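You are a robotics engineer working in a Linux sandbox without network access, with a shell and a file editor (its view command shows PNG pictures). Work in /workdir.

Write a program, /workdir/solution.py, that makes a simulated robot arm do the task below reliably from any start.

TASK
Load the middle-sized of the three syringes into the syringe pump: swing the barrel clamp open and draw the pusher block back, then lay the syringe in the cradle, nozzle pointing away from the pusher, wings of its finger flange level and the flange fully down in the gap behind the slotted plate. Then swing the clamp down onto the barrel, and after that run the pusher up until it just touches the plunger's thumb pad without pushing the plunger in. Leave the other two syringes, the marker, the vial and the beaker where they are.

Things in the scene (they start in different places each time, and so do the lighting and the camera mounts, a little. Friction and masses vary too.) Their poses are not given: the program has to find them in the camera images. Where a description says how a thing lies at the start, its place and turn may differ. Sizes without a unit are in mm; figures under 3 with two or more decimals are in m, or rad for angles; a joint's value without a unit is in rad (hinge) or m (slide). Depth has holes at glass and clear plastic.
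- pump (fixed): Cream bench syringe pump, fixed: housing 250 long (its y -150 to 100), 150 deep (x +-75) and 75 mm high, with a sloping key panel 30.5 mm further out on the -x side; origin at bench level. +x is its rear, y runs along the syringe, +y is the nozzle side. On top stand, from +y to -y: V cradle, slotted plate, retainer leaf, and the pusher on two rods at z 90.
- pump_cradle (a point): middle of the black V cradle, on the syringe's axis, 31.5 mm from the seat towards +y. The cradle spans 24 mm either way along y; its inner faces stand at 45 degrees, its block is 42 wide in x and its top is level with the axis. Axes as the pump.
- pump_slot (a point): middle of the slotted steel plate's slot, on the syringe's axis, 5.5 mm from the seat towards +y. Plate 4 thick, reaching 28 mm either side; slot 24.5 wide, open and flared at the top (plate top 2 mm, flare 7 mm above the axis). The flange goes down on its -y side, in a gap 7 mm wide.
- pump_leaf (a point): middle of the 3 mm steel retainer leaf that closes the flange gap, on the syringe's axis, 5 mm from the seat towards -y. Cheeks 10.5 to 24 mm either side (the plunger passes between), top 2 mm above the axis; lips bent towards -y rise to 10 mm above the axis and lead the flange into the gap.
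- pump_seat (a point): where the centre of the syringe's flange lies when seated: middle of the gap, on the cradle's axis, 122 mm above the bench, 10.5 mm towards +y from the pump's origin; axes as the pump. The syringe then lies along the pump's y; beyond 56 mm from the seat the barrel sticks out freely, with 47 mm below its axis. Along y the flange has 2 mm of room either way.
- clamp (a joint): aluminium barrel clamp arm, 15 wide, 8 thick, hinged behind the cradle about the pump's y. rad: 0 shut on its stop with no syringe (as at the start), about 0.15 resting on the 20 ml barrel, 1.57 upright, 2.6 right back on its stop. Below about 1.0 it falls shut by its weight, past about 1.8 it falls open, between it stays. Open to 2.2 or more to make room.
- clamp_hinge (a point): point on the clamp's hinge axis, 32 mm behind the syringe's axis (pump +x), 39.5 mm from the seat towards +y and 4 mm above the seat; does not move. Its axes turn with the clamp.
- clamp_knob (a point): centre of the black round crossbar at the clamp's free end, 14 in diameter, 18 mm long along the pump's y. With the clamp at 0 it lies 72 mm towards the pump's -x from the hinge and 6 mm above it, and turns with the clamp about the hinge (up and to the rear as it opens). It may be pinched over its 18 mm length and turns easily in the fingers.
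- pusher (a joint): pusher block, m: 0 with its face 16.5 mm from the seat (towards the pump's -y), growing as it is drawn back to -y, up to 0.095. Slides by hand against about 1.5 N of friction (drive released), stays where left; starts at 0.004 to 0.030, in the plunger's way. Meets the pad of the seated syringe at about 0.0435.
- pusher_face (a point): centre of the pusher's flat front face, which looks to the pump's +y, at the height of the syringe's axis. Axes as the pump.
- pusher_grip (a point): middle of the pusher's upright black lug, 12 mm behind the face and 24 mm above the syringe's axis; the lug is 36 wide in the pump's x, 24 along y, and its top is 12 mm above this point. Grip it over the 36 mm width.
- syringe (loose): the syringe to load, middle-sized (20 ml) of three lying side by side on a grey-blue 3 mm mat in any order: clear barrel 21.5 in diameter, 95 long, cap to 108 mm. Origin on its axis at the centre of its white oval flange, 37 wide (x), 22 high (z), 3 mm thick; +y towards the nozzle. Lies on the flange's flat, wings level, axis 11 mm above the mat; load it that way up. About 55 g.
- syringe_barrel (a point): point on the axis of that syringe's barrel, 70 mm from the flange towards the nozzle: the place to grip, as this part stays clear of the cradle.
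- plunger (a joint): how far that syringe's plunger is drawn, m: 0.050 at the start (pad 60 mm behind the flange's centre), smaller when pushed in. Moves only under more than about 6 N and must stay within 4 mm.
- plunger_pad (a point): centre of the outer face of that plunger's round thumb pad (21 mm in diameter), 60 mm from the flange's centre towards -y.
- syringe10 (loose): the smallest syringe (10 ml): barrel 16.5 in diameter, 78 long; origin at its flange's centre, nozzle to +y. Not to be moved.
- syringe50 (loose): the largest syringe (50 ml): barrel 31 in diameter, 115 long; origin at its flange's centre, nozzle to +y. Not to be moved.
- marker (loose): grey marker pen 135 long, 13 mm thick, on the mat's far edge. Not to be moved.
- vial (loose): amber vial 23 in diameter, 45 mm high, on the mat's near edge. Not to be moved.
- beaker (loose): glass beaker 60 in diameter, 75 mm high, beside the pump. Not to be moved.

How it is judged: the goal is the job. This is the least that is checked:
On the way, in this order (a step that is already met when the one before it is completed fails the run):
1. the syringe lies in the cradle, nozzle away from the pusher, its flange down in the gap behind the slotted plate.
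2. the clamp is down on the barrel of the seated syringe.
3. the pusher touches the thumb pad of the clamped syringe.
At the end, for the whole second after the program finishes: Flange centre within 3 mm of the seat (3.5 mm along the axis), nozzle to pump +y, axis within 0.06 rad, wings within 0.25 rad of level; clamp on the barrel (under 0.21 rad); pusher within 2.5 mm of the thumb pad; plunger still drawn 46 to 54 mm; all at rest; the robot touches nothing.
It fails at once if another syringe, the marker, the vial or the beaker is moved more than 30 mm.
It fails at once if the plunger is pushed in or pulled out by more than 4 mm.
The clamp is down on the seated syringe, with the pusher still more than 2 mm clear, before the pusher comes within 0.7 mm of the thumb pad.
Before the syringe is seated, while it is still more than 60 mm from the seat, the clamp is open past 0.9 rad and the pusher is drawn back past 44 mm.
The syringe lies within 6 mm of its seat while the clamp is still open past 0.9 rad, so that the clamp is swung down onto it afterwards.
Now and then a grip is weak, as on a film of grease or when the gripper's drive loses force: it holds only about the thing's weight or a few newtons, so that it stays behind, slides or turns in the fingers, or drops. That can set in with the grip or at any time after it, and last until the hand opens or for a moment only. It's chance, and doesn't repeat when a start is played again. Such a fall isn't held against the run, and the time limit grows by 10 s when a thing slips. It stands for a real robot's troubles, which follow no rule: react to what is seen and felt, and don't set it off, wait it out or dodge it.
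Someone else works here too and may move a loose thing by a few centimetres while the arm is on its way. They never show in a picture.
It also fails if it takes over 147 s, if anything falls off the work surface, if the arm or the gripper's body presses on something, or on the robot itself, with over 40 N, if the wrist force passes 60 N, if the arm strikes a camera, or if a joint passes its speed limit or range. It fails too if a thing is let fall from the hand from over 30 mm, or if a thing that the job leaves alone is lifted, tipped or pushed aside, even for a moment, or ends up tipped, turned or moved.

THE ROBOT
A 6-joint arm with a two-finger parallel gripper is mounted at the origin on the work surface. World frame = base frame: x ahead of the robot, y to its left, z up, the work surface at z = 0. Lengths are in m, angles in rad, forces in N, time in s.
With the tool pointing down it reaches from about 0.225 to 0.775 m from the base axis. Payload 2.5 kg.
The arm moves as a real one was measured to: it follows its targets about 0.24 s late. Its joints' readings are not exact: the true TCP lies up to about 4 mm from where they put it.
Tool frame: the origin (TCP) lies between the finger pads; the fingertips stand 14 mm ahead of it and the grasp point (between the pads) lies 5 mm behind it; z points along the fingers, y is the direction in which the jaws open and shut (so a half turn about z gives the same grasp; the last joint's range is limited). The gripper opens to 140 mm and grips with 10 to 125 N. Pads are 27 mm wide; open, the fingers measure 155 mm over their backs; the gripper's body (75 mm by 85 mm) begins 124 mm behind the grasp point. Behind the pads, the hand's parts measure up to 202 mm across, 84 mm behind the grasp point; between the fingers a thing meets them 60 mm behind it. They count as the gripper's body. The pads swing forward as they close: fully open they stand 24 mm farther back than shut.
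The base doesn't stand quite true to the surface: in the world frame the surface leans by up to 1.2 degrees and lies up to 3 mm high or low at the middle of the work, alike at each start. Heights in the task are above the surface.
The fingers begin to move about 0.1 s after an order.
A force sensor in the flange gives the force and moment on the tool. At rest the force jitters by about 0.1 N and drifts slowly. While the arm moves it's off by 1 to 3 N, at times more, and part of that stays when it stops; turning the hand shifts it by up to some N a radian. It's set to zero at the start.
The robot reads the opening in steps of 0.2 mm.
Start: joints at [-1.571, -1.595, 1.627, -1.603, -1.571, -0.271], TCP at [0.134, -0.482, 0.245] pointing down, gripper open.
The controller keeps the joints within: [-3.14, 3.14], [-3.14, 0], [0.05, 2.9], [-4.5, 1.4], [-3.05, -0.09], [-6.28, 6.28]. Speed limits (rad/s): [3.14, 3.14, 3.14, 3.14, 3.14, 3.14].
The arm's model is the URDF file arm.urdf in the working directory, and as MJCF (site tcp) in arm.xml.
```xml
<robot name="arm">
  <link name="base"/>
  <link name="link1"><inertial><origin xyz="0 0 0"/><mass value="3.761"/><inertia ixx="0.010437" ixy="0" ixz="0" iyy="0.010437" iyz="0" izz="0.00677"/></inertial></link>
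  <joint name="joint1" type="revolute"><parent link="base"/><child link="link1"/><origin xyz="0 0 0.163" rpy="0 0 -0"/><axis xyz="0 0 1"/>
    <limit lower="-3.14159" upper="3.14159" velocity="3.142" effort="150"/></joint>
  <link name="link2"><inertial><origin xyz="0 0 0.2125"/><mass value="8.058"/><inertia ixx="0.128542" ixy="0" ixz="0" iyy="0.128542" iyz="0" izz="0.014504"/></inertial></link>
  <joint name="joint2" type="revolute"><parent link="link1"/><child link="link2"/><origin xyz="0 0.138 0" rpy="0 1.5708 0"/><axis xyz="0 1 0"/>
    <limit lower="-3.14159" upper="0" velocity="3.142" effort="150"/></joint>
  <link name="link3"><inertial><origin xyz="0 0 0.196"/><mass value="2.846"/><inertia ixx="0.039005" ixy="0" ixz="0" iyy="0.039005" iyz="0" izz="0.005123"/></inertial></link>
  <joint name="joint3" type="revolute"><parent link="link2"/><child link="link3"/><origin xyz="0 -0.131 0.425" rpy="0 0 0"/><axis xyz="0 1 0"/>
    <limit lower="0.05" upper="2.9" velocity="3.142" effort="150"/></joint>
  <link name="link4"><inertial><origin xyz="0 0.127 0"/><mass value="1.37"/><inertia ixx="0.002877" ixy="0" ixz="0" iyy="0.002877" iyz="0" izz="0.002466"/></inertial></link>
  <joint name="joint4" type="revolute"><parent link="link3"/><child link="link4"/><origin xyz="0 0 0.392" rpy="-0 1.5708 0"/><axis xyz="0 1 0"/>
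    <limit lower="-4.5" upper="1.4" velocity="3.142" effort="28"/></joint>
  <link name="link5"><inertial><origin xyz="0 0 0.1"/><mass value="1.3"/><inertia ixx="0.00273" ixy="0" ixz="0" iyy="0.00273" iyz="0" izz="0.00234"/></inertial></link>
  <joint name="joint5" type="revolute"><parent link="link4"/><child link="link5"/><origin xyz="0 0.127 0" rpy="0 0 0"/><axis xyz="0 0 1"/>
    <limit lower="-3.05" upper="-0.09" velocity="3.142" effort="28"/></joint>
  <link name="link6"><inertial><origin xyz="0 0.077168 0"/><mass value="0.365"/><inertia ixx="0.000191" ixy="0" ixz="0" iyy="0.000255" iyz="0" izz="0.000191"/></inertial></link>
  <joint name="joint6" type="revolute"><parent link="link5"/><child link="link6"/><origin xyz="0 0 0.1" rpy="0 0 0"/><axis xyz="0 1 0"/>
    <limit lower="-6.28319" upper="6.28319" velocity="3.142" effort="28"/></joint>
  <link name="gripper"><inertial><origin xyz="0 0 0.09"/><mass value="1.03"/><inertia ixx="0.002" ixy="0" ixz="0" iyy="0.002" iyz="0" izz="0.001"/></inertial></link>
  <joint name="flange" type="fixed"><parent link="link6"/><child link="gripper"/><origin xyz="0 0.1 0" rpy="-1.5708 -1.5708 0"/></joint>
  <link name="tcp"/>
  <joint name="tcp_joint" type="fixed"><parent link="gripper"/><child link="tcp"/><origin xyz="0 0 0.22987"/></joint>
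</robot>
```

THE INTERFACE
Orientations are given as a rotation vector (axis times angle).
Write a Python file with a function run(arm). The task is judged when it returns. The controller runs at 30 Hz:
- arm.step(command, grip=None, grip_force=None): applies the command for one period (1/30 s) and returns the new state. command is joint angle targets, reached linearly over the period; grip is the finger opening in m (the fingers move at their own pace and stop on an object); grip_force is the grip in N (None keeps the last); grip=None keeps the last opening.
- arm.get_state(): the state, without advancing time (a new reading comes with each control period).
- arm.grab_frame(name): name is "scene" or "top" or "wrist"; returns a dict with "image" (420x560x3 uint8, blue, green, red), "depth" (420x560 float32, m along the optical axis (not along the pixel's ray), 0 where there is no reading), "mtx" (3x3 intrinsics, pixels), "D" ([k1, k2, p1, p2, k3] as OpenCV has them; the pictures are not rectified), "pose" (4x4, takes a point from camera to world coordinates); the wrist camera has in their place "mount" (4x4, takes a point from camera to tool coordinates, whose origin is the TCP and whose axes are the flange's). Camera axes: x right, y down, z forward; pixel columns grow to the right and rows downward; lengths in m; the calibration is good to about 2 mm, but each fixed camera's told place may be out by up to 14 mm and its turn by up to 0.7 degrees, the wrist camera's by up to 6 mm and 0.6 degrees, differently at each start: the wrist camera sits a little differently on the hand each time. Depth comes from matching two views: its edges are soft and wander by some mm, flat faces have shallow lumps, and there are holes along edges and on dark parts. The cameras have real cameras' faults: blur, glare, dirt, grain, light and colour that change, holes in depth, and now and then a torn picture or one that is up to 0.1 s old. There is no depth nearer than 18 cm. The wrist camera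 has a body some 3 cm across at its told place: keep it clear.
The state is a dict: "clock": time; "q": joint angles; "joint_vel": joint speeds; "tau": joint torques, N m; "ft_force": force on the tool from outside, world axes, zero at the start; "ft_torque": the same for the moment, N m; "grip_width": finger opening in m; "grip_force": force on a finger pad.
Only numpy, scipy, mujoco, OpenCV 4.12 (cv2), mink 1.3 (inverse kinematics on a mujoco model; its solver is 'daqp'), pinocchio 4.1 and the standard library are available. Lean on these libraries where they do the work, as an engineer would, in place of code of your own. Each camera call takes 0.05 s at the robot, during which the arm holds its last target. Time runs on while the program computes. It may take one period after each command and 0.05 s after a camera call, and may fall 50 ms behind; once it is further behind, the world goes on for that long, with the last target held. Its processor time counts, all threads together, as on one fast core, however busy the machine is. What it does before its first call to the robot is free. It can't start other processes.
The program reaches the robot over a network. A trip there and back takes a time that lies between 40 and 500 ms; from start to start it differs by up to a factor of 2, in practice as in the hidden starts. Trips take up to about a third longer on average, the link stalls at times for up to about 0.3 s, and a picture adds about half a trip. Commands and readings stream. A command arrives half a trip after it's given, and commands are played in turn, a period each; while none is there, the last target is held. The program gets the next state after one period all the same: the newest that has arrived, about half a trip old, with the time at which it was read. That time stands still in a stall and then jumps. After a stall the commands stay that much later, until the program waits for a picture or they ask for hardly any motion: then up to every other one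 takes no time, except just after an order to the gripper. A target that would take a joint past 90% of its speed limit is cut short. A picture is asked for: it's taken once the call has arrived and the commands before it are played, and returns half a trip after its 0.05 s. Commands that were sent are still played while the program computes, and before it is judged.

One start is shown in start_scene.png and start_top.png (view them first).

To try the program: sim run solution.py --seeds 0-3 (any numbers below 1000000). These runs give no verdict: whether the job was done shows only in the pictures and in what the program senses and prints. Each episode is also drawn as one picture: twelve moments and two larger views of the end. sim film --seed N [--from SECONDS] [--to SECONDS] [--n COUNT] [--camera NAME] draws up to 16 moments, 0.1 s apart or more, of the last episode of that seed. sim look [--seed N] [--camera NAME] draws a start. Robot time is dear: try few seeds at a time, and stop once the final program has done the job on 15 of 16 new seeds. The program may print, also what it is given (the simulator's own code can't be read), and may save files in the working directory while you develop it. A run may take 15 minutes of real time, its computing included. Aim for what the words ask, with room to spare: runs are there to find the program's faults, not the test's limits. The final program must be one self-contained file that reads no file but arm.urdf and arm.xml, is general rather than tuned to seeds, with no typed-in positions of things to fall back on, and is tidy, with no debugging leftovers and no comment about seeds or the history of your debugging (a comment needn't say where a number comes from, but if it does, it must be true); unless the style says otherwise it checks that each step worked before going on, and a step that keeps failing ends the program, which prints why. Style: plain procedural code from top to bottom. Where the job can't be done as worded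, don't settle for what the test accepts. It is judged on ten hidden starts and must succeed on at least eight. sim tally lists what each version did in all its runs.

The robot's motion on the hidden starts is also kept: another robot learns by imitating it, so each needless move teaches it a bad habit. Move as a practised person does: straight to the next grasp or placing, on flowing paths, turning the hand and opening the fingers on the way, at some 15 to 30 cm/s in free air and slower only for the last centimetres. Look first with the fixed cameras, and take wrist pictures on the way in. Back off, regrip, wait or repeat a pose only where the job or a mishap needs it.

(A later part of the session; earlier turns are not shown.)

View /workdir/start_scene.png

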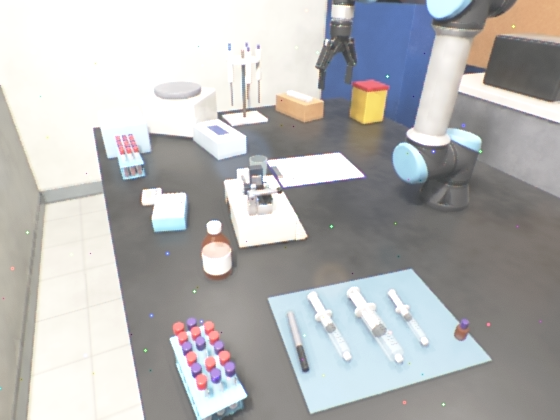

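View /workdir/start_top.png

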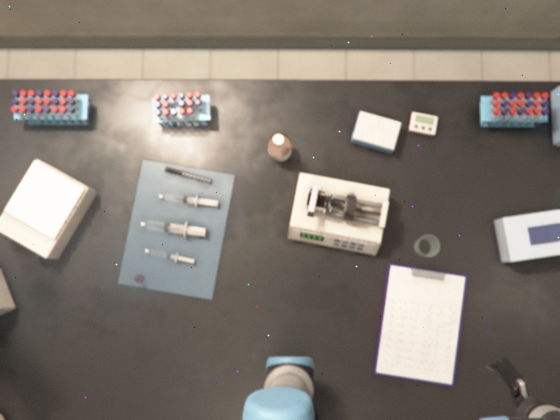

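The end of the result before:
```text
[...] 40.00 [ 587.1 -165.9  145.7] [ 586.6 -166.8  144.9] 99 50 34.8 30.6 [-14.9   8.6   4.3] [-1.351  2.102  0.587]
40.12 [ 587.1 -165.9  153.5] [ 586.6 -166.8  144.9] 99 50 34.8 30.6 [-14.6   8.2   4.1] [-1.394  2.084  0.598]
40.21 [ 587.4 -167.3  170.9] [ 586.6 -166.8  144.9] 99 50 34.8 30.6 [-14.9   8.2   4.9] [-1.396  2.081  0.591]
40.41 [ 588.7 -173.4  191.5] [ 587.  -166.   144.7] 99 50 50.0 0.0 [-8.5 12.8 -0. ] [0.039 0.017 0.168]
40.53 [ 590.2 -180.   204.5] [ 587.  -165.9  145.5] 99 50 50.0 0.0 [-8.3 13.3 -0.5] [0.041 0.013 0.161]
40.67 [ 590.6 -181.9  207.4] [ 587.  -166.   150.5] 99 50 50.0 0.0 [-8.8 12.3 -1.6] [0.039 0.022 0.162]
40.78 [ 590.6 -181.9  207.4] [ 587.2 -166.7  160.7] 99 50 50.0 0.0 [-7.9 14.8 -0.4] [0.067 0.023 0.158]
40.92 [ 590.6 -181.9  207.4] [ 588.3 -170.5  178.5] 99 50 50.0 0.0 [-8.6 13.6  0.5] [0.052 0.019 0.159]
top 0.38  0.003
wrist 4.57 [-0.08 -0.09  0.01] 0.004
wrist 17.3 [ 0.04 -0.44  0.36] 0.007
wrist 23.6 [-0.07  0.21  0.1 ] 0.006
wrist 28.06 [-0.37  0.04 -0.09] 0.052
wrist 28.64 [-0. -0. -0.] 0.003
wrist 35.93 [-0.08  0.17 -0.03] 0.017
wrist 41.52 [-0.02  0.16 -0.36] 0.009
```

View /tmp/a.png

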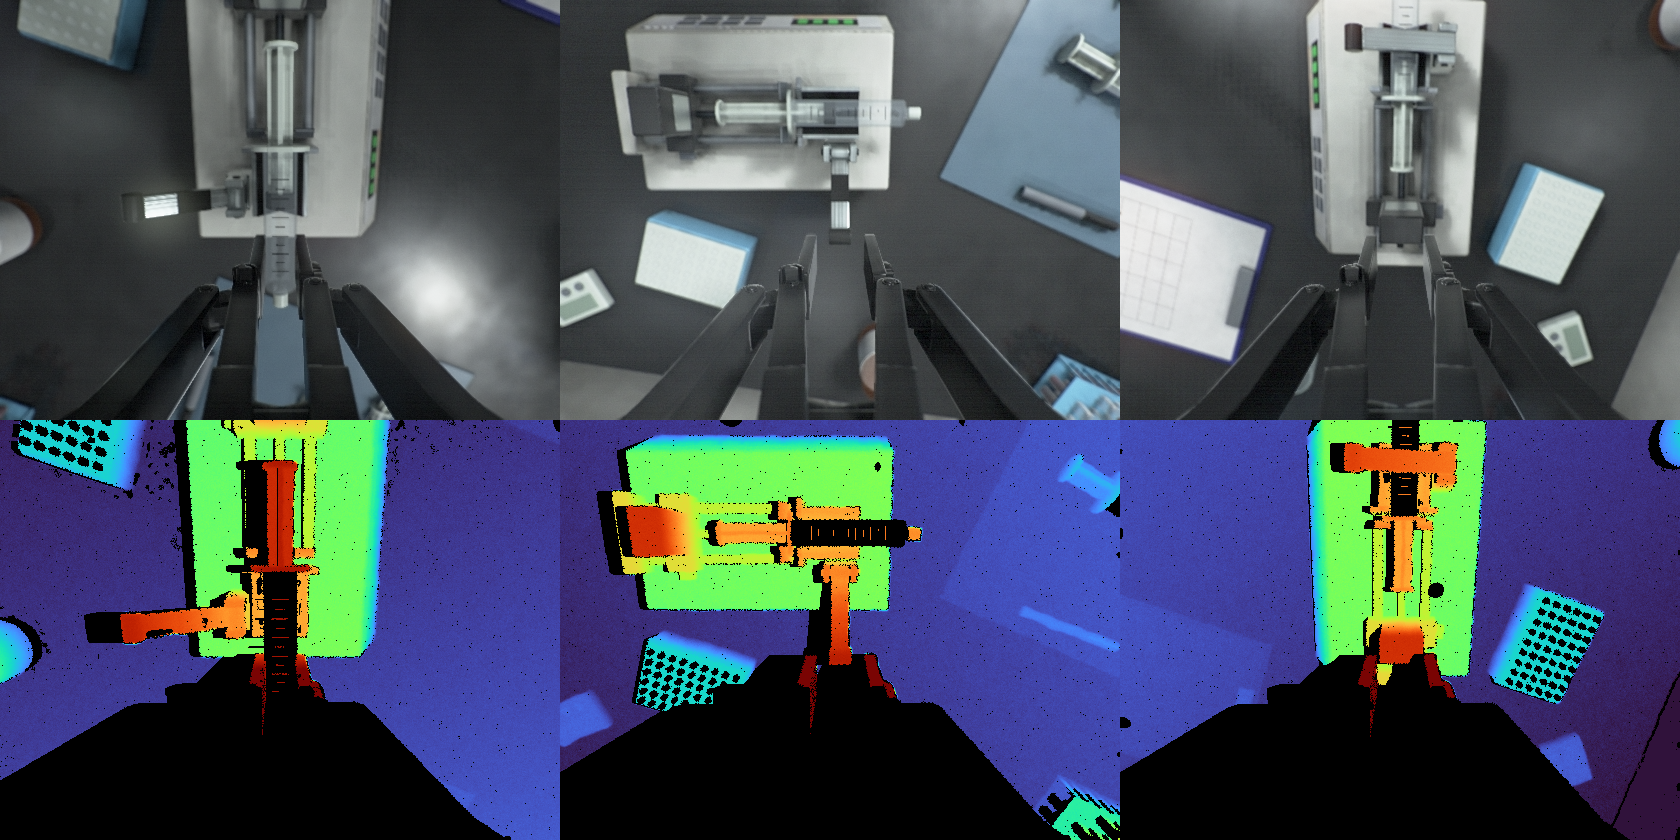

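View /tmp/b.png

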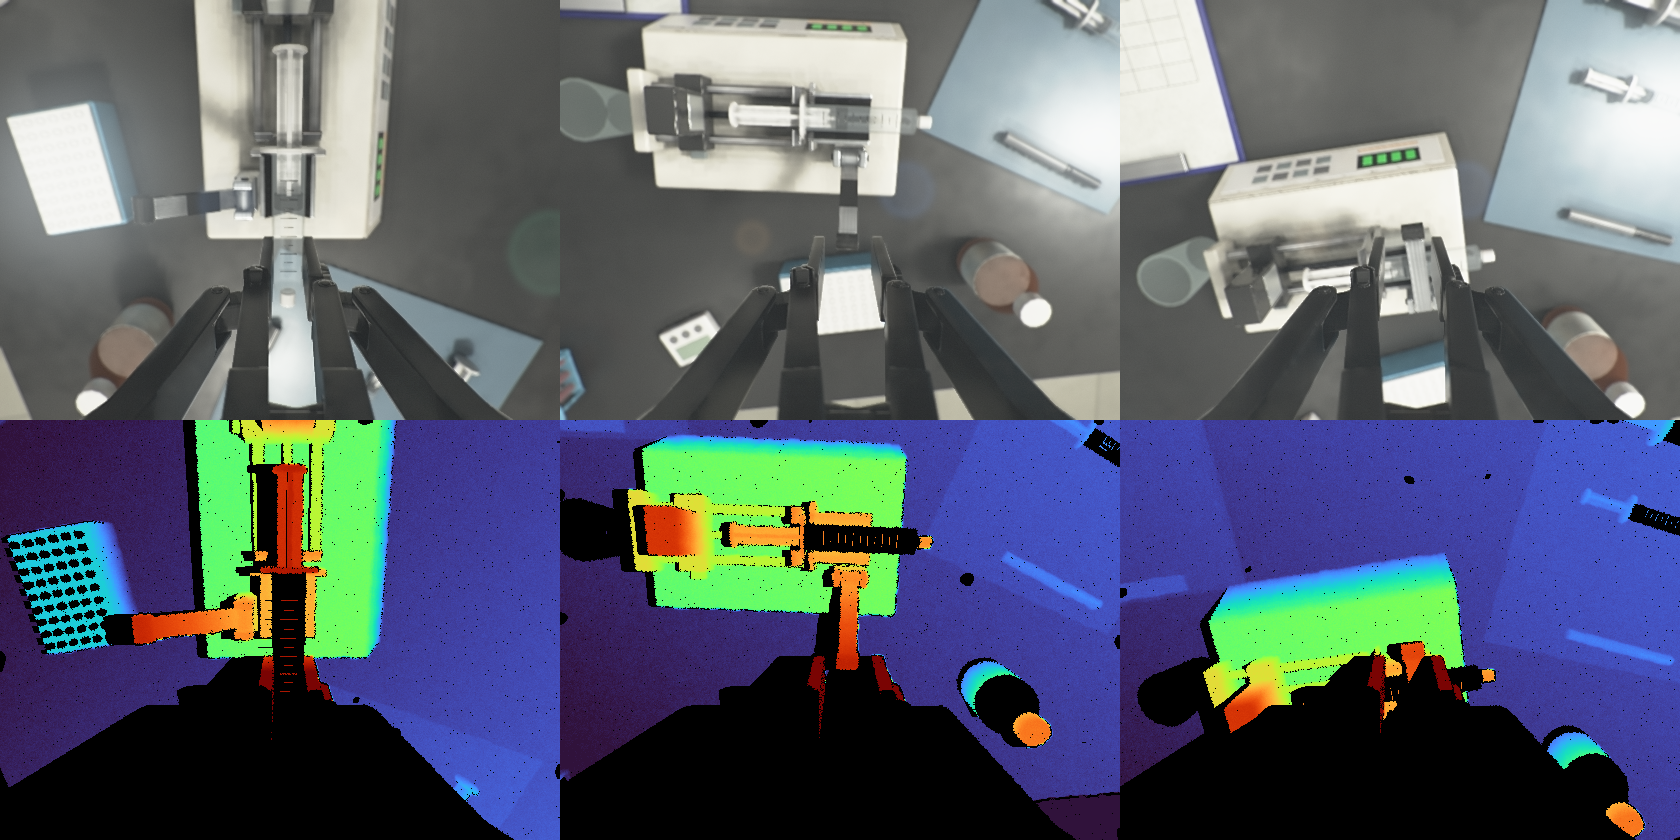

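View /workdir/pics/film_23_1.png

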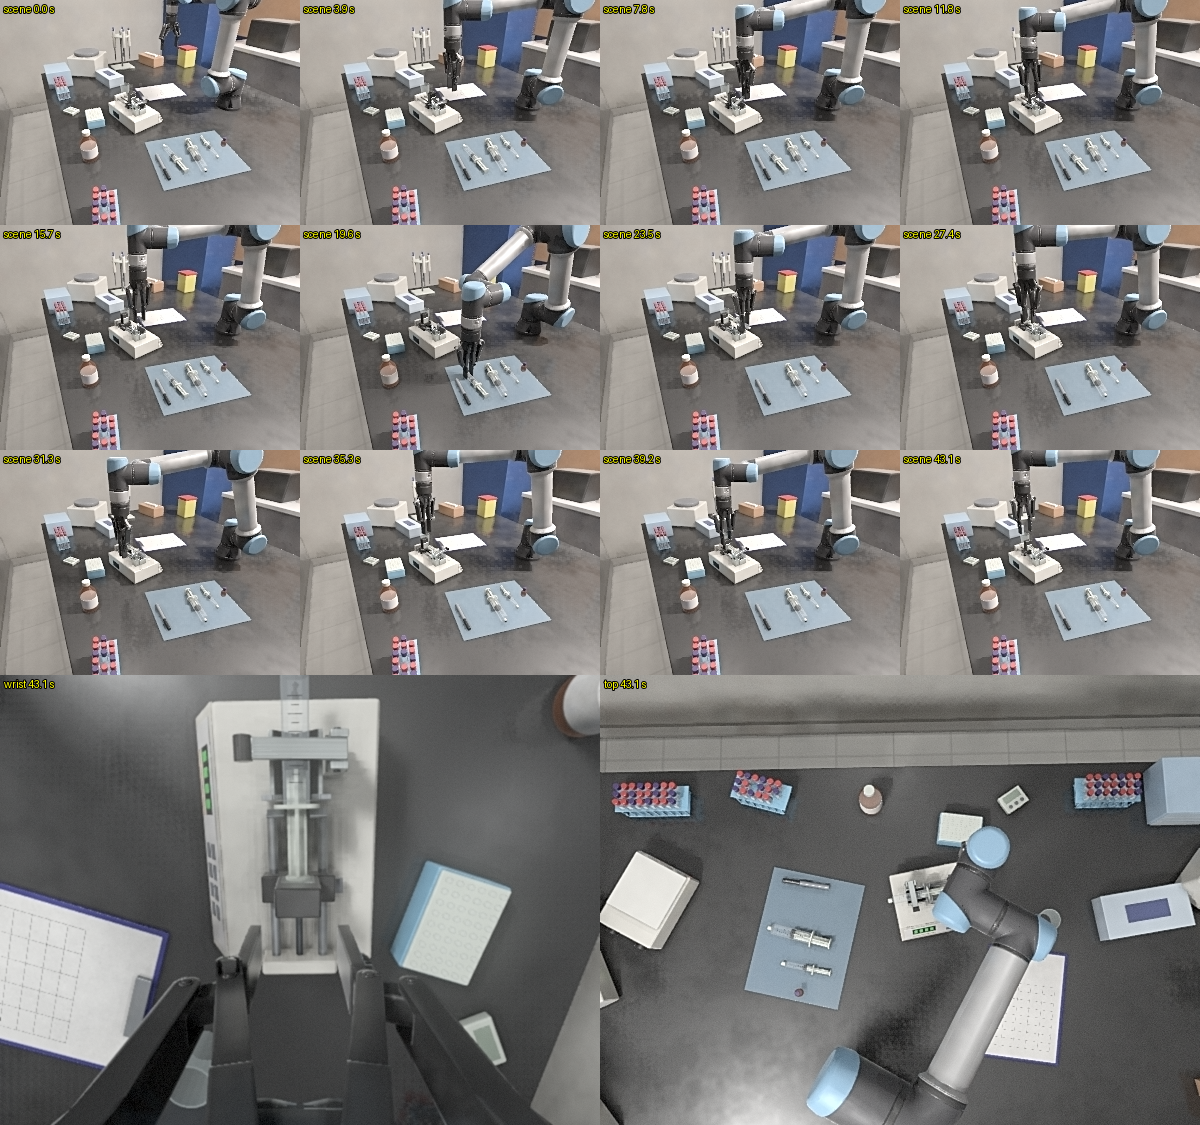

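```bash
cd /workdir; python3 - <<'E'
s=open('solution.py').read()
head=s[:s.index('def command(robot')]
head=head.replace("LAG_SPREAD = 0.14\n","").replace("PAD_GIVE = 3.2\n","")
head=head.replace('''# Speeds in m/s and rad/s, grips in N
FAST, NEAR, SLOW, CREEP = 0.26, 0.12, 0.05, 0.012
TURN_SPEED = 1.6
LIGHT_GRIP, FIRM_GRIP = 12, 30
''','''CRUISE = 70                 # height above the seat at which the fingertips clear lug and open clamp

# The arm: speeds in m/s and rad/s, forces in N
FAST, BRISK, NEAR, SLOW, CREEP = 0.26, 0.16, 0.10, 0.05, 0.012
TURN_SPEED = 1.6
LAG_SPREAD = 0.14           # s; the arm follows its targets blurred by about this much
LIGHT_GRIP, FIRM_GRIP = 12, 30
BUMP_FORCE = 15
PAD_GIVE = 3.5              # a grip reads up to this much narrower than the thing gripped
''').replace("go round\n\nCRUISE","go round\nCRUISE")
head=head.replace('''    """Rough poses, best first, of what is most like the 20 ml size in the xy plane of `centre`."""''','''    """Rough (score, pose), best first, of what is most like the 20 ml size in `centre`'s xy plane."""''')
head=head.replace('''            found.append(centre @ offset(x, y, 0, YAWS[turns[best]]) @ offset(y=-BARREL_LENGTH / 2))''','''            middle = centre @ offset(x, y, 0, YAWS[turns[best]])
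            found.append((scores[best], middle @ offset(y=-BARREL_LENGTH / 2)))''')
head=head.replace('''def off_pump(points, pump):
    """The points that are no part of the pump."""
    local = local_mm(points, pump["pose"])
    keep = pump_distance(local) > 1.2
    if pump["clamp"] is not None:
        keep &= clamp_distance(local, pump["clamp"]) > 2
    if pump["pusher"] is not None:
        keep &= pusher_distance(local, pump["pusher"]) > 1.5
    return points[keep]
''','''def room_from_pump(points, pump):
    """How far world points are from the pump as last seen."""
    local = local_mm(points, pump["pose"])
    room = pump_distance(local)
    if pump["clamp"] is not None:
        room = np.minimum(room, clamp_distance(local, pump["clamp"]) - 0.8)
    if pump["pusher"] is not None:
        room = np.minimum(room, pusher_distance(local, pump["pusher"]) - 0.3)
    return room
''')
head=head.replace('''    points = off_pump(view["points"][near], pump)
''','''    points = view["points"][near]
    points = points[room_from_pump(points, pump) > 1.2]
''')
tail='''def here(robot):
    return to_pose(robot["at"])


def command(robot, coordinates=None):
    """One control period, towards new coordinates or holding the last."""
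    if coordinates is not None:
        robot["joints"] = solve_joints(to_pose(coordinates), robot["joints"])
        robot["at"] = coordinates
    robot["state"] = robot["arm"].step(robot["joints"], robot["opening"] * MM, robot["grip"])


def dwell(robot, seconds):
    for _ in range(round(seconds / PERIOD)):
        command(robot)


def finger_gap(robot):
    return robot["state"]["grip_width"] / MM


def holds(robot, width):
    return -PAD_GIVE < finger_gap(robot) - width < 1.5


def holds_syringe_firmly(robot):
    return holds(robot, BARREL_DIAMETER) and robot["state"]["grip_force"] > 0.4 * FIRM_GRIP


def no_bump(robot):
    """A watch, begun at rest, that ends when the hand presses on something."""
    at_rest = robot["state"]["ft_force"]
    return lambda: np.linalg.norm(robot["state"]["ft_force"] - at_rest) < BUMP_FORCE


def smooth(samples, seconds):
    """Round off a timed path's corners, start and end."""
    window = np.hanning(2 * round(seconds / PERIOD / 2) + 3)[1:-1]
    half = len(window) // 2
    padded = np.concatenate([[samples[0]] * half, samples, [samples[-1]] * half])
    return convolve1d(padded, window / window.sum(), axis=0, mode="nearest")


def follow(robot, path, watch=None):
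    """Play a timed path of coordinates. If `watch()` stops being true, brake and return False."""
    progress, pace = 0.0, 1.0
    while progress < len(path) - 1 and pace > 0:
        progress = min(progress + pace, len(path) - 1)
        command(robot, np.array([np.interp(progress, np.arange(len(path)), column) for column in path.T]))
        if pace < 1 or not (watch is None or watch()):
            pace -= 0.15
    return pace == 1


def timed_path(robot, legs, blend=0.45):
    """One flowing path through `legs`, each a tool pose and the speed at which to go there."""
    stops, times = [robot["at"]], [0.0]
    for pose, speed in legs:
        stops.append(to_coordinates(pose, stops[-1][5]))
        change = stops[-1] - stops[-2]
        times.append(times[-1] + max(np.linalg.norm(change[:3]) / speed,
                                     np.linalg.norm(change[3:]) / TURN_SPEED, 1e-3))
    ticks = np.linspace(0, times[-1], int(times[-1] / PERIOD) + 2)
    return smooth(np.array([np.interp(ticks, times, column) for column in np.transpose(stops)]).T, blend)


def glide(robot, legs, watch=None):
    return follow(robot, timed_path(robot, legs), watch)


def travel(robot, pump, legs, opening):
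    """Lift the empty fingers straight up, set their opening once they are clear, and go on along `legs`."""
    lift = max(CRUISE - local_mm(robot["at"][:3], pump["pose"])[2], 38 * (finger_gap(robot) < 30 + opening))
    path = timed_path(robot, [(raised(here(robot), lift), BRISK), *legs])
    clear = min(round((lift * MM / BRISK + 0.4) / PERIOD), len(path) - 1)
    follow(robot, path[:clear + 1])
    robot["opening"] = opening
    follow(robot, path[clear:])


def close_on(robot, width, force):
    """Close the fingers once the arm has caught up; True if they stopped on something this wide."""
    dwell(robot, 0.3)
    robot["opening"], robot["grip"] = 0, force
    readings = {}
    for _ in range(round(2.5 / PERIOD)):
        command(robot)
        readings[robot["state"]["clock"]] = finger_gap(robot)
        recent = list(readings.values())[-3:]
        if len(recent) == 3 and np.ptp(recent) < 0.5 and recent[-1] < width + CLEARANCE / 2:
            break
    return holds(robot, width)


def let_go(robot, width):
    """Open the fingers once the arm has caught up; True if they held this width until then."""
    dwell(robot, 0.4)
    held = holds(robot, width)
    robot["opening"] = width + CLEARANCE
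    dwell(robot, 0.1)
    return held


# ---------------------------------------------------------------- the cameras

def make_view(robot, frame, camera):
    """A depth picture as world points; `points` leaves out holes and the soft edges' strays."""
    depth, lens = frame["depth"], frame["mtx"].tobytes()
    if lens not in robot["rays"]:
        pixels = np.indices(depth.shape, np.float32)[::-1].reshape(2, -1).T[:, None].copy()
        flat = cv2.undistortPoints(pixels, frame["mtx"], np.array(frame["D"])).reshape(*depth.shape, 2)
        robot["rays"][lens] = np.dstack([flat, np.ones_like(depth)])
    grid = (robot["rays"][lens] * depth[..., None]) @ camera[:3, :3].T + camera[:3, 3]
    hole = depth <= 0
    nearest = cv2.erode(np.float32(np.where(hole, 9, depth)), np.ones((3, 3)))
    return {"grid": grid, "hole": hole, "points": grid[~hole & (depth - nearest < 0.02 * depth)],
            "camera": camera, "mtx": frame["mtx"], "D": np.array(frame["D"])}


def top_view(robot):
    frame = robot["arm"].grab_frame("top")
    return make_view(robot, frame, frame["pose"])


def wrist_view(robot, calibrate=False):
    """A wrist picture with the arm at rest. The empty fingers in it can correct the camera's mount."""
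    dwell(robot, robot["settling"])
    for _ in range(TRIES):
        frame = robot["arm"].grab_frame("wrist")
        robot["state"] = robot["arm"].get_state()
        if np.abs(robot["state"]["joint_vel"]).max() < 0.012:
            break
    tool = tool_pose(robot["state"]["q"])
    if calibrate:
        error = measure_mount_error(make_view(robot, frame, frame["mount"])["points"] / MM, finger_gap(robot))
        if error is not None:
            robot["mount_errors"].append(error)
    error = np.mean(robot["mount_errors"] or [np.zeros(3)], axis=0)
    return {**make_view(robot, frame, tool @ offset(*-error) @ frame["mount"]), "tool": tool}


def look_at_pump(robot, pump, first=False):
    """Bring `pump` up to date from a wrist picture, and return the picture."""
    for _ in range(TRIES):
        view = wrist_view(robot, calibrate=first)
        pose = spot_pump(view, pump["pose"] @ offset(z=-SEAT_HEIGHT), 220) if first else pump["pose"]
        seen = None if pose is None else measure_pump(view, pose)
        if seen is not None and robot["mount_errors"]:
            pump.update(seen)
            return view
    raise StepFailed("the wrist camera cannot make out the pump and the fingers")


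def survey(robot):
    """Rough poses of the pump and of the 20 ml syringe, from the top camera."""
    for _ in range(TRIES):
        view = top_view(robot)
        bench = bench_under(view, MID_REACH)
        pump = spot_pump(view, bench, 600)
        syringes = spot_syringes(view, bench @ offset(z=14), 600, 0.45)
        if pump is not None and syringes:
            return pump, syringes[0][1]
    raise StepFailed("the top camera shows no pump or no 20 ml syringe")


# ---------------------------------------------------------------- clamp and pusher

def knob_grasp(pump, angle, yaw):
    x, y, z = HINGE + clamp_turn(angle) @ KNOB_FROM_HINGE
    return pump["pose"] @ hand(x, y, z + 1, yaw)


def lug_grasp(pump, pusher, yaw):
    return pump["pose"] @ hand(0, -28.5 - pusher, 25, yaw)


def swing_clamp(robot, pump, goal, yaw):
    """From above the knob: pinch it and carry it round to `goal`. True if it stayed in the fingers."""
    start = pump["clamp"]
    if start is None:
        return False
    grasp = knob_grasp(pump, start, yaw)
    swung = (glide(robot, [(raised(grasp, 30), BRISK), (grasp, NEAR)], no_bump(robot))
             and close_on(robot, KNOB_LENGTH, LIGHT_GRIP))
    if swung:
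        seconds = abs(goal - start) * np.linalg.norm(KNOB_FROM_HINGE) * MM / NEAR
        angles = smooth(np.linspace(start, goal, int(seconds / PERIOD) + 2), 0.7)
        path = np.array([to_coordinates(knob_grasp(pump, angle, yaw), robot["at"][5]) for angle in angles])
        # The arm's lag would cut inside the arc, so aim that much outside it.
        outward = path[:, :3] - (pump["pose"] @ offset(*HINGE))[:3, 3]
        path[:, :3] += outward * (np.gradient(angles, PERIOD)[:, None] * LAG_SPREAD) ** 2 / 2
        swung = follow(robot, path, lambda: holds(robot, KNOB_LENGTH))
    return let_go(robot, KNOB_LENGTH) and swung


def slide_pusher(robot, pump, stages, yaw):
    """At the lug: grip it and slide it through `stages` (travel, speed). True if it stayed gripped."""
    slid = close_on(robot, LUG_WIDTH, FIRM_GRIP) and glide(
        robot, [(lug_grasp(pump, goal, yaw), speed) for goal, speed in stages], lambda: holds(robot, LUG_WIDTH))
    return let_go(robot, LUG_WIDTH) and slid


def legs_to_lug(pump, yaw):
    grasp = lug_grasp(pump, pump["pusher"], yaw)
    return [(raised(grasp, 42), FAST), (grasp, NEAR)]


def open_clamp(robot, pump):
    """From above the knob, with `pump` just seen."""
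    for _ in range(TRIES):
        if (pump["clamp"] or 0) > 2.3:
            return
        if swing_clamp(robot, pump, CLAMP_OPEN, 0.0):
            pump["clamp"] = CLAMP_BACK_STOP
            return
        print("The clamp's knob got away; looking again.")
        travel(robot, pump, [(pump["pose"] @ hand(-30, HINGE[1], 120, 0), FAST)], KNOB_LENGTH + CLEARANCE)
        look_at_pump(robot, pump)
    raise StepFailed("the clamp would not swing open")


def draw_pusher_back(robot, pump, yaw):
    for _ in range(TRIES):
        if pump["pusher"] is not None:
            if pump["pusher"] > PUSHER_BACK - 15:
                return
            travel(robot, pump, legs_to_lug(pump, yaw), LUG_WIDTH + CLEARANCE)
            if slide_pusher(robot, pump, [(PUSHER_BACK, NEAR)], yaw):
                pump["pusher"] = PUSHER_BACK
                return
        print("The pusher's lug got away; looking again.")
        lookout = pump["pose"] @ hand(0, -30 - 85 * np.sign(yaw), 110, yaw)
        travel(robot, pump, [(lookout, FAST)], LUG_WIDTH + CLEARANCE)
        look_at_pump(robot, pump)
    raise StepFailed("the pusher would not draw back")


def look_from_lug(robot, pump, pusher):
    """Go above the lug and a little behind it, where the camera sees pusher, syringe and clamp."""
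    travel(robot, pump, [(pump["pose"] @ hand(0, -34 - pusher, 88, np.pi / 2), FAST)], LUG_WIDTH + CLEARANCE)
    return look_at_pump(robot, pump)


def clamp_is_down(pump):
    return pump["clamp"] is not None and pump["clamp"] < 0.19


def shut_clamp(robot, pump):
    """From above the open knob. Returns the picture that shows the clamp on the barrel."""
    for _ in range(TRIES):
        if clamp_is_down(pump) or swing_clamp(robot, pump, CLAMP_SHUT, np.pi):
            view = look_from_lug(robot, pump, pump["pusher"] or PUSHER_BACK)
            if clamp_is_down(pump):
                return view
        print("The clamp is not down on the barrel; looking again.")
        travel(robot, pump, [(pump["pose"] @ hand(110, HINGE[1], 120, np.pi), FAST)], KNOB_LENGTH + CLEARANCE)
        look_at_pump(robot, pump)
    raise StepFailed("the clamp would not come down on the barrel")


def seated_place(view, pump):
    """How far along the pump's y the flange is from the seat, or None if the syringe is not seated."""
    syringe = measure_syringe(view, pump["pose"] @ offset(y=FLANGE_AIM), pump, (4, 2.5, 2))
    if syringe is None:
        return None
    relative = np.linalg.inv(pump["pose"]) @ syringe
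    x, y, z = relative[:3, 3] / MM
    pitch, roll, yaw = np.abs(Rotation.from_matrix(relative[:3, :3]).as_rotvec())
    return y if np.hypot(x, z) < 2 and abs(y) < 3.2 and np.hypot(pitch, yaw) < 0.04 and roll < 0.18 else None


def run_pusher_up(robot, pump, view):
    """Close the gap that `view` shows between pusher and pad, and look again on the way out."""
    for tries_left in range(TRIES, -1, -1):
        place = seated_place(view, pump)
        if place is None or pump["pusher"] is None:
            view = look_at_pump(robot, pump)
            continue
        contact = PAD_CONTACT - place
        if pump["pusher"] < contact + 0.2:
            return
        if tries_left:
            # The arm's give takes up the first of this, and the flange's play in its gap the rest.
            goal = contact - 0.8 - max(GAP_PLAY - place, 0) / 4
            if glide(robot, legs_to_lug(pump, np.pi / 2), no_bump(robot)):
                slide_pusher(robot, pump, [(min(goal + 5, pump["pusher"]), SLOW), (goal, CREEP)], np.pi / 2)
            view = look_from_lug(robot, pump, goal + 10)
    raise StepFailed("the pusher is not seen to touch the pad of the seated syringe")


# ---------------------------------------------------------------- the syringe

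def barrel_grasp(syringe, along=BARREL_GRIPS[0]):
    """Fingertips just below the axis, and the camera over the flange."""
    return syringe @ hand(0, along, 7, -np.pi / 2)


def levelled(syringe, up):
    """The pose turned about the syringe's axis so that the wings are square to `up`, if nearly so."""
    roll = np.arctan2(syringe[:3, 0] @ up, syringe[:3, 2] @ up)
    return syringe @ make_pose(rotvec=(0, -roll, 0)) if abs(roll) < 0.1 else syringe


def hand_clears_pump(grasp, pump):
    """Whether the hand, opened for the barrel, fits at `grasp`; it widens behind the pads."""
    x, share, z = np.meshgrid([-13.5, 0, 13.5], [-1, -0.75, -0.5, 0.5, 0.75, 1], np.arange(13.5, -150, -8))
    half_width = (BARREL_DIAMETER + CLEARANCE) / 2 + 7.5 + np.clip(-0.55 * (z + 10), 0, 45)
    outline = np.stack([x * np.where(z < -115, 3, 1), share * half_width, z], axis=-1).reshape(-1, 3)
    return room_from_pump(outline * MM @ grasp[:3, :3].T + grasp[:3, 3], pump).min() > 1.5


def spot_at_all_heights(view, around, reach):
    """Rough (score, pose) of the syringe lying on the bench, then on or against the pump."""
    bench = bench_under(view, around)
    for height in (12, SEAT_HEIGHT + 6, DECK_HEIGHT + 11, 48, 105):
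        yield from spot_syringes(view, bench @ offset(z=height), reach, 0.25)[:2]


def look_at_syringe(robot, pump, rough):
    """Go above the syringe's rough pose and look. Returns the picture, and the pose or None."""
    hover = raised(barrel_grasp(rough), 70)
    cruise = pump["pose"][2, 3] + CRUISE * MM
    if inside(local_mm(hover[None, :3, 3], pump["pose"]), (-140, 140), (-200, 115), (-200, 200))[0]:
        hover[2, 3] = max(hover[2, 3], cruise)
    over = hover.copy()
    over[:3, 3] += 0.3 * (robot["at"][:3] - hover[:3, 3])
    over[2, 3] = max(hover[2, 3], cruise)
    nearby = np.linalg.norm(robot["at"][:2] - hover[:2, 3]) < 0.05 and hover[2, 3] < cruise
    if nearby:
        robot["opening"] = BARREL_DIAMETER + CLEARANCE
        glide(robot, [(raised(here(robot), max(hover[2, 3] - robot["at"][2], 0) / MM), BRISK), (hover, BRISK)])
    else:
        travel(robot, pump, [(over, FAST), (hover, BRISK)], BARREL_DIAMETER + CLEARANCE)
    for _ in range(2):
        view = wrist_view(robot, calibrate=True)
        for _, spotted in spot_at_all_heights(view, rough[:3, 3], 170):
            syringe = measure_syringe(view, spotted, pump)
            if syringe is not None:
                return view, levelled(syringe, pump["pose"][:3, 2])
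    return view, None


def search(robot, pump, places):
    """Look down on each of `places` from high up. Returns the syringe's rough pose."""
    for place in places:
        lookout = offset(yaw=robot["at"][5]) @ DOWN
        lookout[:3, 3] = (*place[:2], pump["pose"][2, 3] + 0.19) - 0.085 * lookout[:3, 0]
        travel(robot, pump, [(lookout, FAST)], BARREL_DIAMETER + CLEARANCE)
        for take_view, reach in ((wrist_view, 330), (top_view, 600)):
            score, rough = max(spot_at_all_heights(take_view(robot), place, reach),
                               key=lambda found: found[0], default=(0, None))
            if score > 0.42:
                return rough
    raise StepFailed("the syringe is nowhere to be seen")


def pick_up(robot, pump, view, syringe):
    """Take the first barrel grasp with room for the fingers; True if the barrel is firmly held."""
    for along in BARREL_GRIPS:
        grasp = barrel_grasp(syringe, along)
        local = local_mm(view["points"], grasp)
        local[:, 1] = np.abs(local[:, 1])
        in_the_way = inside(local, (-15, 15), (13, (BARREL_DIAMETER + CLEARANCE) / 2 + 9), (-40, 14.5))
        if in_the_way.sum() < 25 and hand_clears_pump(grasp, pump):
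            legs = [(grasp @ offset(z=-45), BRISK), (grasp @ offset(z=-10), NEAR), (grasp, SLOW)]
            return (glide(robot, legs, no_bump(robot)) and close_on(robot, BARREL_DIAMETER, FIRM_GRIP)
                    and holds_syringe_firmly(robot))
    raise StepFailed("there is no room for the fingers beside the syringe's barrel")


def carrying_legs(robot, pump, goal):
    """Up to the height of `goal` and over to it, the plunger sweeping round by the pump's front."""
    pointing = [pump["pose"][:3, :3].T @ pose[:3, 0] for pose in (here(robot), goal)]
    before, after = ((np.arctan2(y, x) - 0.5) % (2 * np.pi) for x, y, _ in pointing)
    start = robot["at"]
    way = to_coordinates(goal, start[5] + after - before) - start
    early, late = (to_pose(start + way * [share, share, 1, share, share, share]) for share in (0.25, 0.65))
    return [(raised(here(robot), np.clip(way[2] / MM, 0, 50)), BRISK), (early, FAST), (late, FAST), (goal, FAST)]


def syringe_in_hand(view, pump):
    """The held syringe's pose, or None if it has turned too far in the fingers to be laid in."""
    pivot = view["tool"] @ offset(z=7)
    as_gripped = np.linalg.inv(barrel_grasp(np.eye(4)) @ offset(z=7))
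    for droop in (0, 0.2, 0.4):
        syringe = measure_syringe(view, pivot @ make_pose(rotvec=(0, -droop, 0)) @ as_gripped, pump)
        if syringe is not None and abs(syringe[:3, 1] @ view["tool"][:3, 2]) < 0.45:
            return levelled(syringe, pump["pose"][:3, 2])
    return None


def bring_above_seat(robot, pump):
    """Carry the syringe to the pump. Returns the tool's pose in the syringe's frame, or None after a slip."""
    arrive = barrel_grasp(pump["pose"] @ offset(0, 28, 62))
    hover = barrel_grasp(pump["pose"] @ offset(0, FLANGE_AIM, 36))
    for _ in range(TRIES):
        legs = [*carrying_legs(robot, pump, arrive), (hover, NEAR)]
        arrived = glide(robot, legs, lambda: holds_syringe_firmly(robot))
        if not holds(robot, BARREL_DIAMETER):
            return None
        view = look_at_pump(robot, pump) if arrived else wrist_view(robot)
        syringe = syringe_in_hand(view, pump)
        if syringe is None or not holds_syringe_firmly(robot):
            return None
        if arrived:
            return np.linalg.inv(syringe) @ view["tool"]
    return None


def put_back(robot, pump, grasp):
    """Lay a slipping syringe down where it was taken, so that it can be gripped afresh.

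    The hand comes down on an arc about the thumb pad's place, which levels a hanging syringe.
    """
    def on_arc(back, up):
        return grasp @ offset(back, 0, -up)

    robot["grip"] = LIGHT_GRIP
    legs = [*carrying_legs(robot, pump, on_arc(150, 170)), (on_arc(140, 138), NEAR), (on_arc(70, 120), NEAR),
            (on_arc(25, 85), NEAR), (on_arc(4, 35), NEAR), (on_arc(0, 3), SLOW)]
    glide(robot, legs, lambda: holds(robot, BARREL_DIAMETER))
    return let_go(robot, BARREL_DIAMETER)


def lay_in(robot, pump, grip):
    """Lower the syringe, gripped as seen, into the seat and let go."""
    legs = [(pump["pose"] @ offset(0, FLANGE_AIM, height) @ grip, speed)
            for height, speed in ((28, SLOW), (12, SLOW), (0.6, 0.7 * SLOW))]
    glide(robot, legs, no_bump(robot))
    let_go(robot, BARREL_DIAMETER)


def load_syringe(robot, pump, rough):
    """Get the syringe into its seat, from wherever it lies or falls. Ends above the open clamp's knob."""
    first_place = rough[:3, 3]
    for _ in range(TRIES + 1):
        view, syringe = look_at_syringe(robot, pump, rough)
        if syringe is None:
            print("The syringe is not where it was expected; searching.")
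            rough = search(robot, pump, [rough[:3, 3], pump["pose"][:3, 3], first_place])
            continue
        rough = syringe
        if not pick_up(robot, pump, view, syringe):
            print("No firm grip on the barrel; trying again.")
            let_go(robot, BARREL_DIAMETER)
            continue

        grasp = here(robot)
        grip = bring_above_seat(robot, pump)
        if grip is None or not hand_clears_pump(pump["pose"] @ offset(y=FLANGE_AIM) @ grip, pump):
            print("The syringe slipped in the fingers.")
            if not (holds(robot, BARREL_DIAMETER) and put_back(robot, pump, grasp)):
                fell_at = (tool_pose(robot["state"]["q"]) @ offset(40))[:3, 3]
                rough = search(robot, pump, [fell_at, pump["pose"][:3, 3], first_place])
            continue
        if (pump["clamp"] or 0) < 2.2 or (pump["pusher"] or PUSHER_BACK) < PAD_CONTACT + 5:
            put_back(robot, pump, grasp)
            raise StepFailed("the clamp or the pusher is in the syringe's way again")

        lay_in(robot, pump, grip)
        lookout = raised(knob_grasp(pump, CLAMP_BACK_STOP, np.pi), 52)
        travel(robot, pump, [(lookout, FAST)], KNOB_LENGTH + CLEARANCE)
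        if any(seated_place(look_at_pump(robot, pump), pump) is not None for _ in range(2)):
            return
        print("The syringe is not down in its seat; taking it again.")
        rough = pump["pose"]
    raise StepFailed("the syringe could not be laid in its seat")


# ---------------------------------------------------------------- the job

def run(arm):
    state = arm.get_state()
    robot = {"arm": arm, "state": state, "joints": state["q"], "at": to_coordinates(tool_pose(state["q"]), 0),
             "opening": KNOB_LENGTH + CLEARANCE, "grip": FIRM_GRIP, "rays": {}, "mount_errors": []}
    try:
        rough_pump, syringe = survey(robot)
        pump = {"pose": rough_pump, "clamp": None, "pusher": None}
        follow(robot, timed_path(robot, [(rough_pump @ hand(-44, 36, 80, 0), FAST)], blend=0.8))
        look_at_pump(robot, pump, first=True)
        # The pump, now seen from close by, shows how far out the top camera is.
        syringe = make_pose(pump["pose"][:3, 3] - rough_pump[:3, 3]) @ syringe

        open_clamp(robot, pump)
        # The lug is gripped with the hand already turned the way the syringe will need.
        same_way = syringe[:3, 1] @ pump["pose"][:3, 1] > 0
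        draw_pusher_back(robot, pump, -np.pi / 2 if same_way else np.pi / 2)
        load_syringe(robot, pump, syringe)
        view = shut_clamp(robot, pump)
        run_pusher_up(robot, pump, view)
        print("Done: the syringe is seated and clamped, and the pusher touches its pad.")
    except StepFailed as reason:
        print(f"Stopped: {reason}.")
'''
s=head+tail
s=s.replace('dwell(robot, robot["settling"])','dwell(robot, 0.57)')
s=s.replace('''def measure_mount_error(view, opening):
    """How far from their true place the fingers appear (tool frame, mm), or None if not seen.''','''def measure_mount_error(local, opening):
    """From points in the tool's frame: how far the fingers appear from their true place, or None.''')
s=s.replace('''    local = local_mm(view["points"], view["tool"])
    local = local[inside(local, (side''','''    local = local[inside(local, (side''')
s=s.replace("GAP_PLAY = 2.0 ","CLAMP_BACK_STOP = 2.6\nGAP_PLAY = 2.0 ")
s=s.replace("TURN_SPEED = 1.6\n","TURN_SPEED = 1.6\nMID_REACH = (0.5, 0.0)      # the top camera's search is centred on the arm's working range\n")
s=s.replace('''38 * (finger_gap(robot) < 30 + opening))''','''38)''')
s=s.replace('''def measure_syringe(view, pose, pump, gates=(8, 4, 2.5)):''','''def measure_syringe(view, pose, pump, gates=(9, 4, 2.5)):''')
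open('solution.py','w').write(s)
E
python3 - <<'E'
import sys; sys.path.insert(0,'/workdir')
import os; os.chdir('/workdir')
from solution import *
T=make_pose(rotvec=(0,.05,0)); print(levelled(T,np.array([0,0,1.])).round(3))
as_g=np.linalg.inv(barrel_grasp(np.eye(4))@offset(z=7)); tool=barrel_grasp(np.eye(4))
print((tool@offset(z=7)@make_pose(rotvec=(0,-.4,0))@as_g).round(3))
pump={'pose':np.eye(4),'clamp':2.6,'pusher':76}
for y in (-1,-2,-3,-4,-5): print(y,hand_clears_pump(barrel_grasp(offset(y=y)),pump))
E
```

```text
[[ 0.995  0.     0.1    0.   ]
 [ 0.     1.     0.     0.   ]
 [-0.1    0.     0.995  0.   ]
 [ 0.     0.     0.     1.   ]]
[[ 1.     0.     0.    -0.   ]
 [-0.     0.921 -0.389  0.006]
 [-0.     0.389  0.921 -0.028]
 [ 0.     0.     0.     1.   ]]
-1 True
-2 True
-3 False
-4 False
-5 False
```

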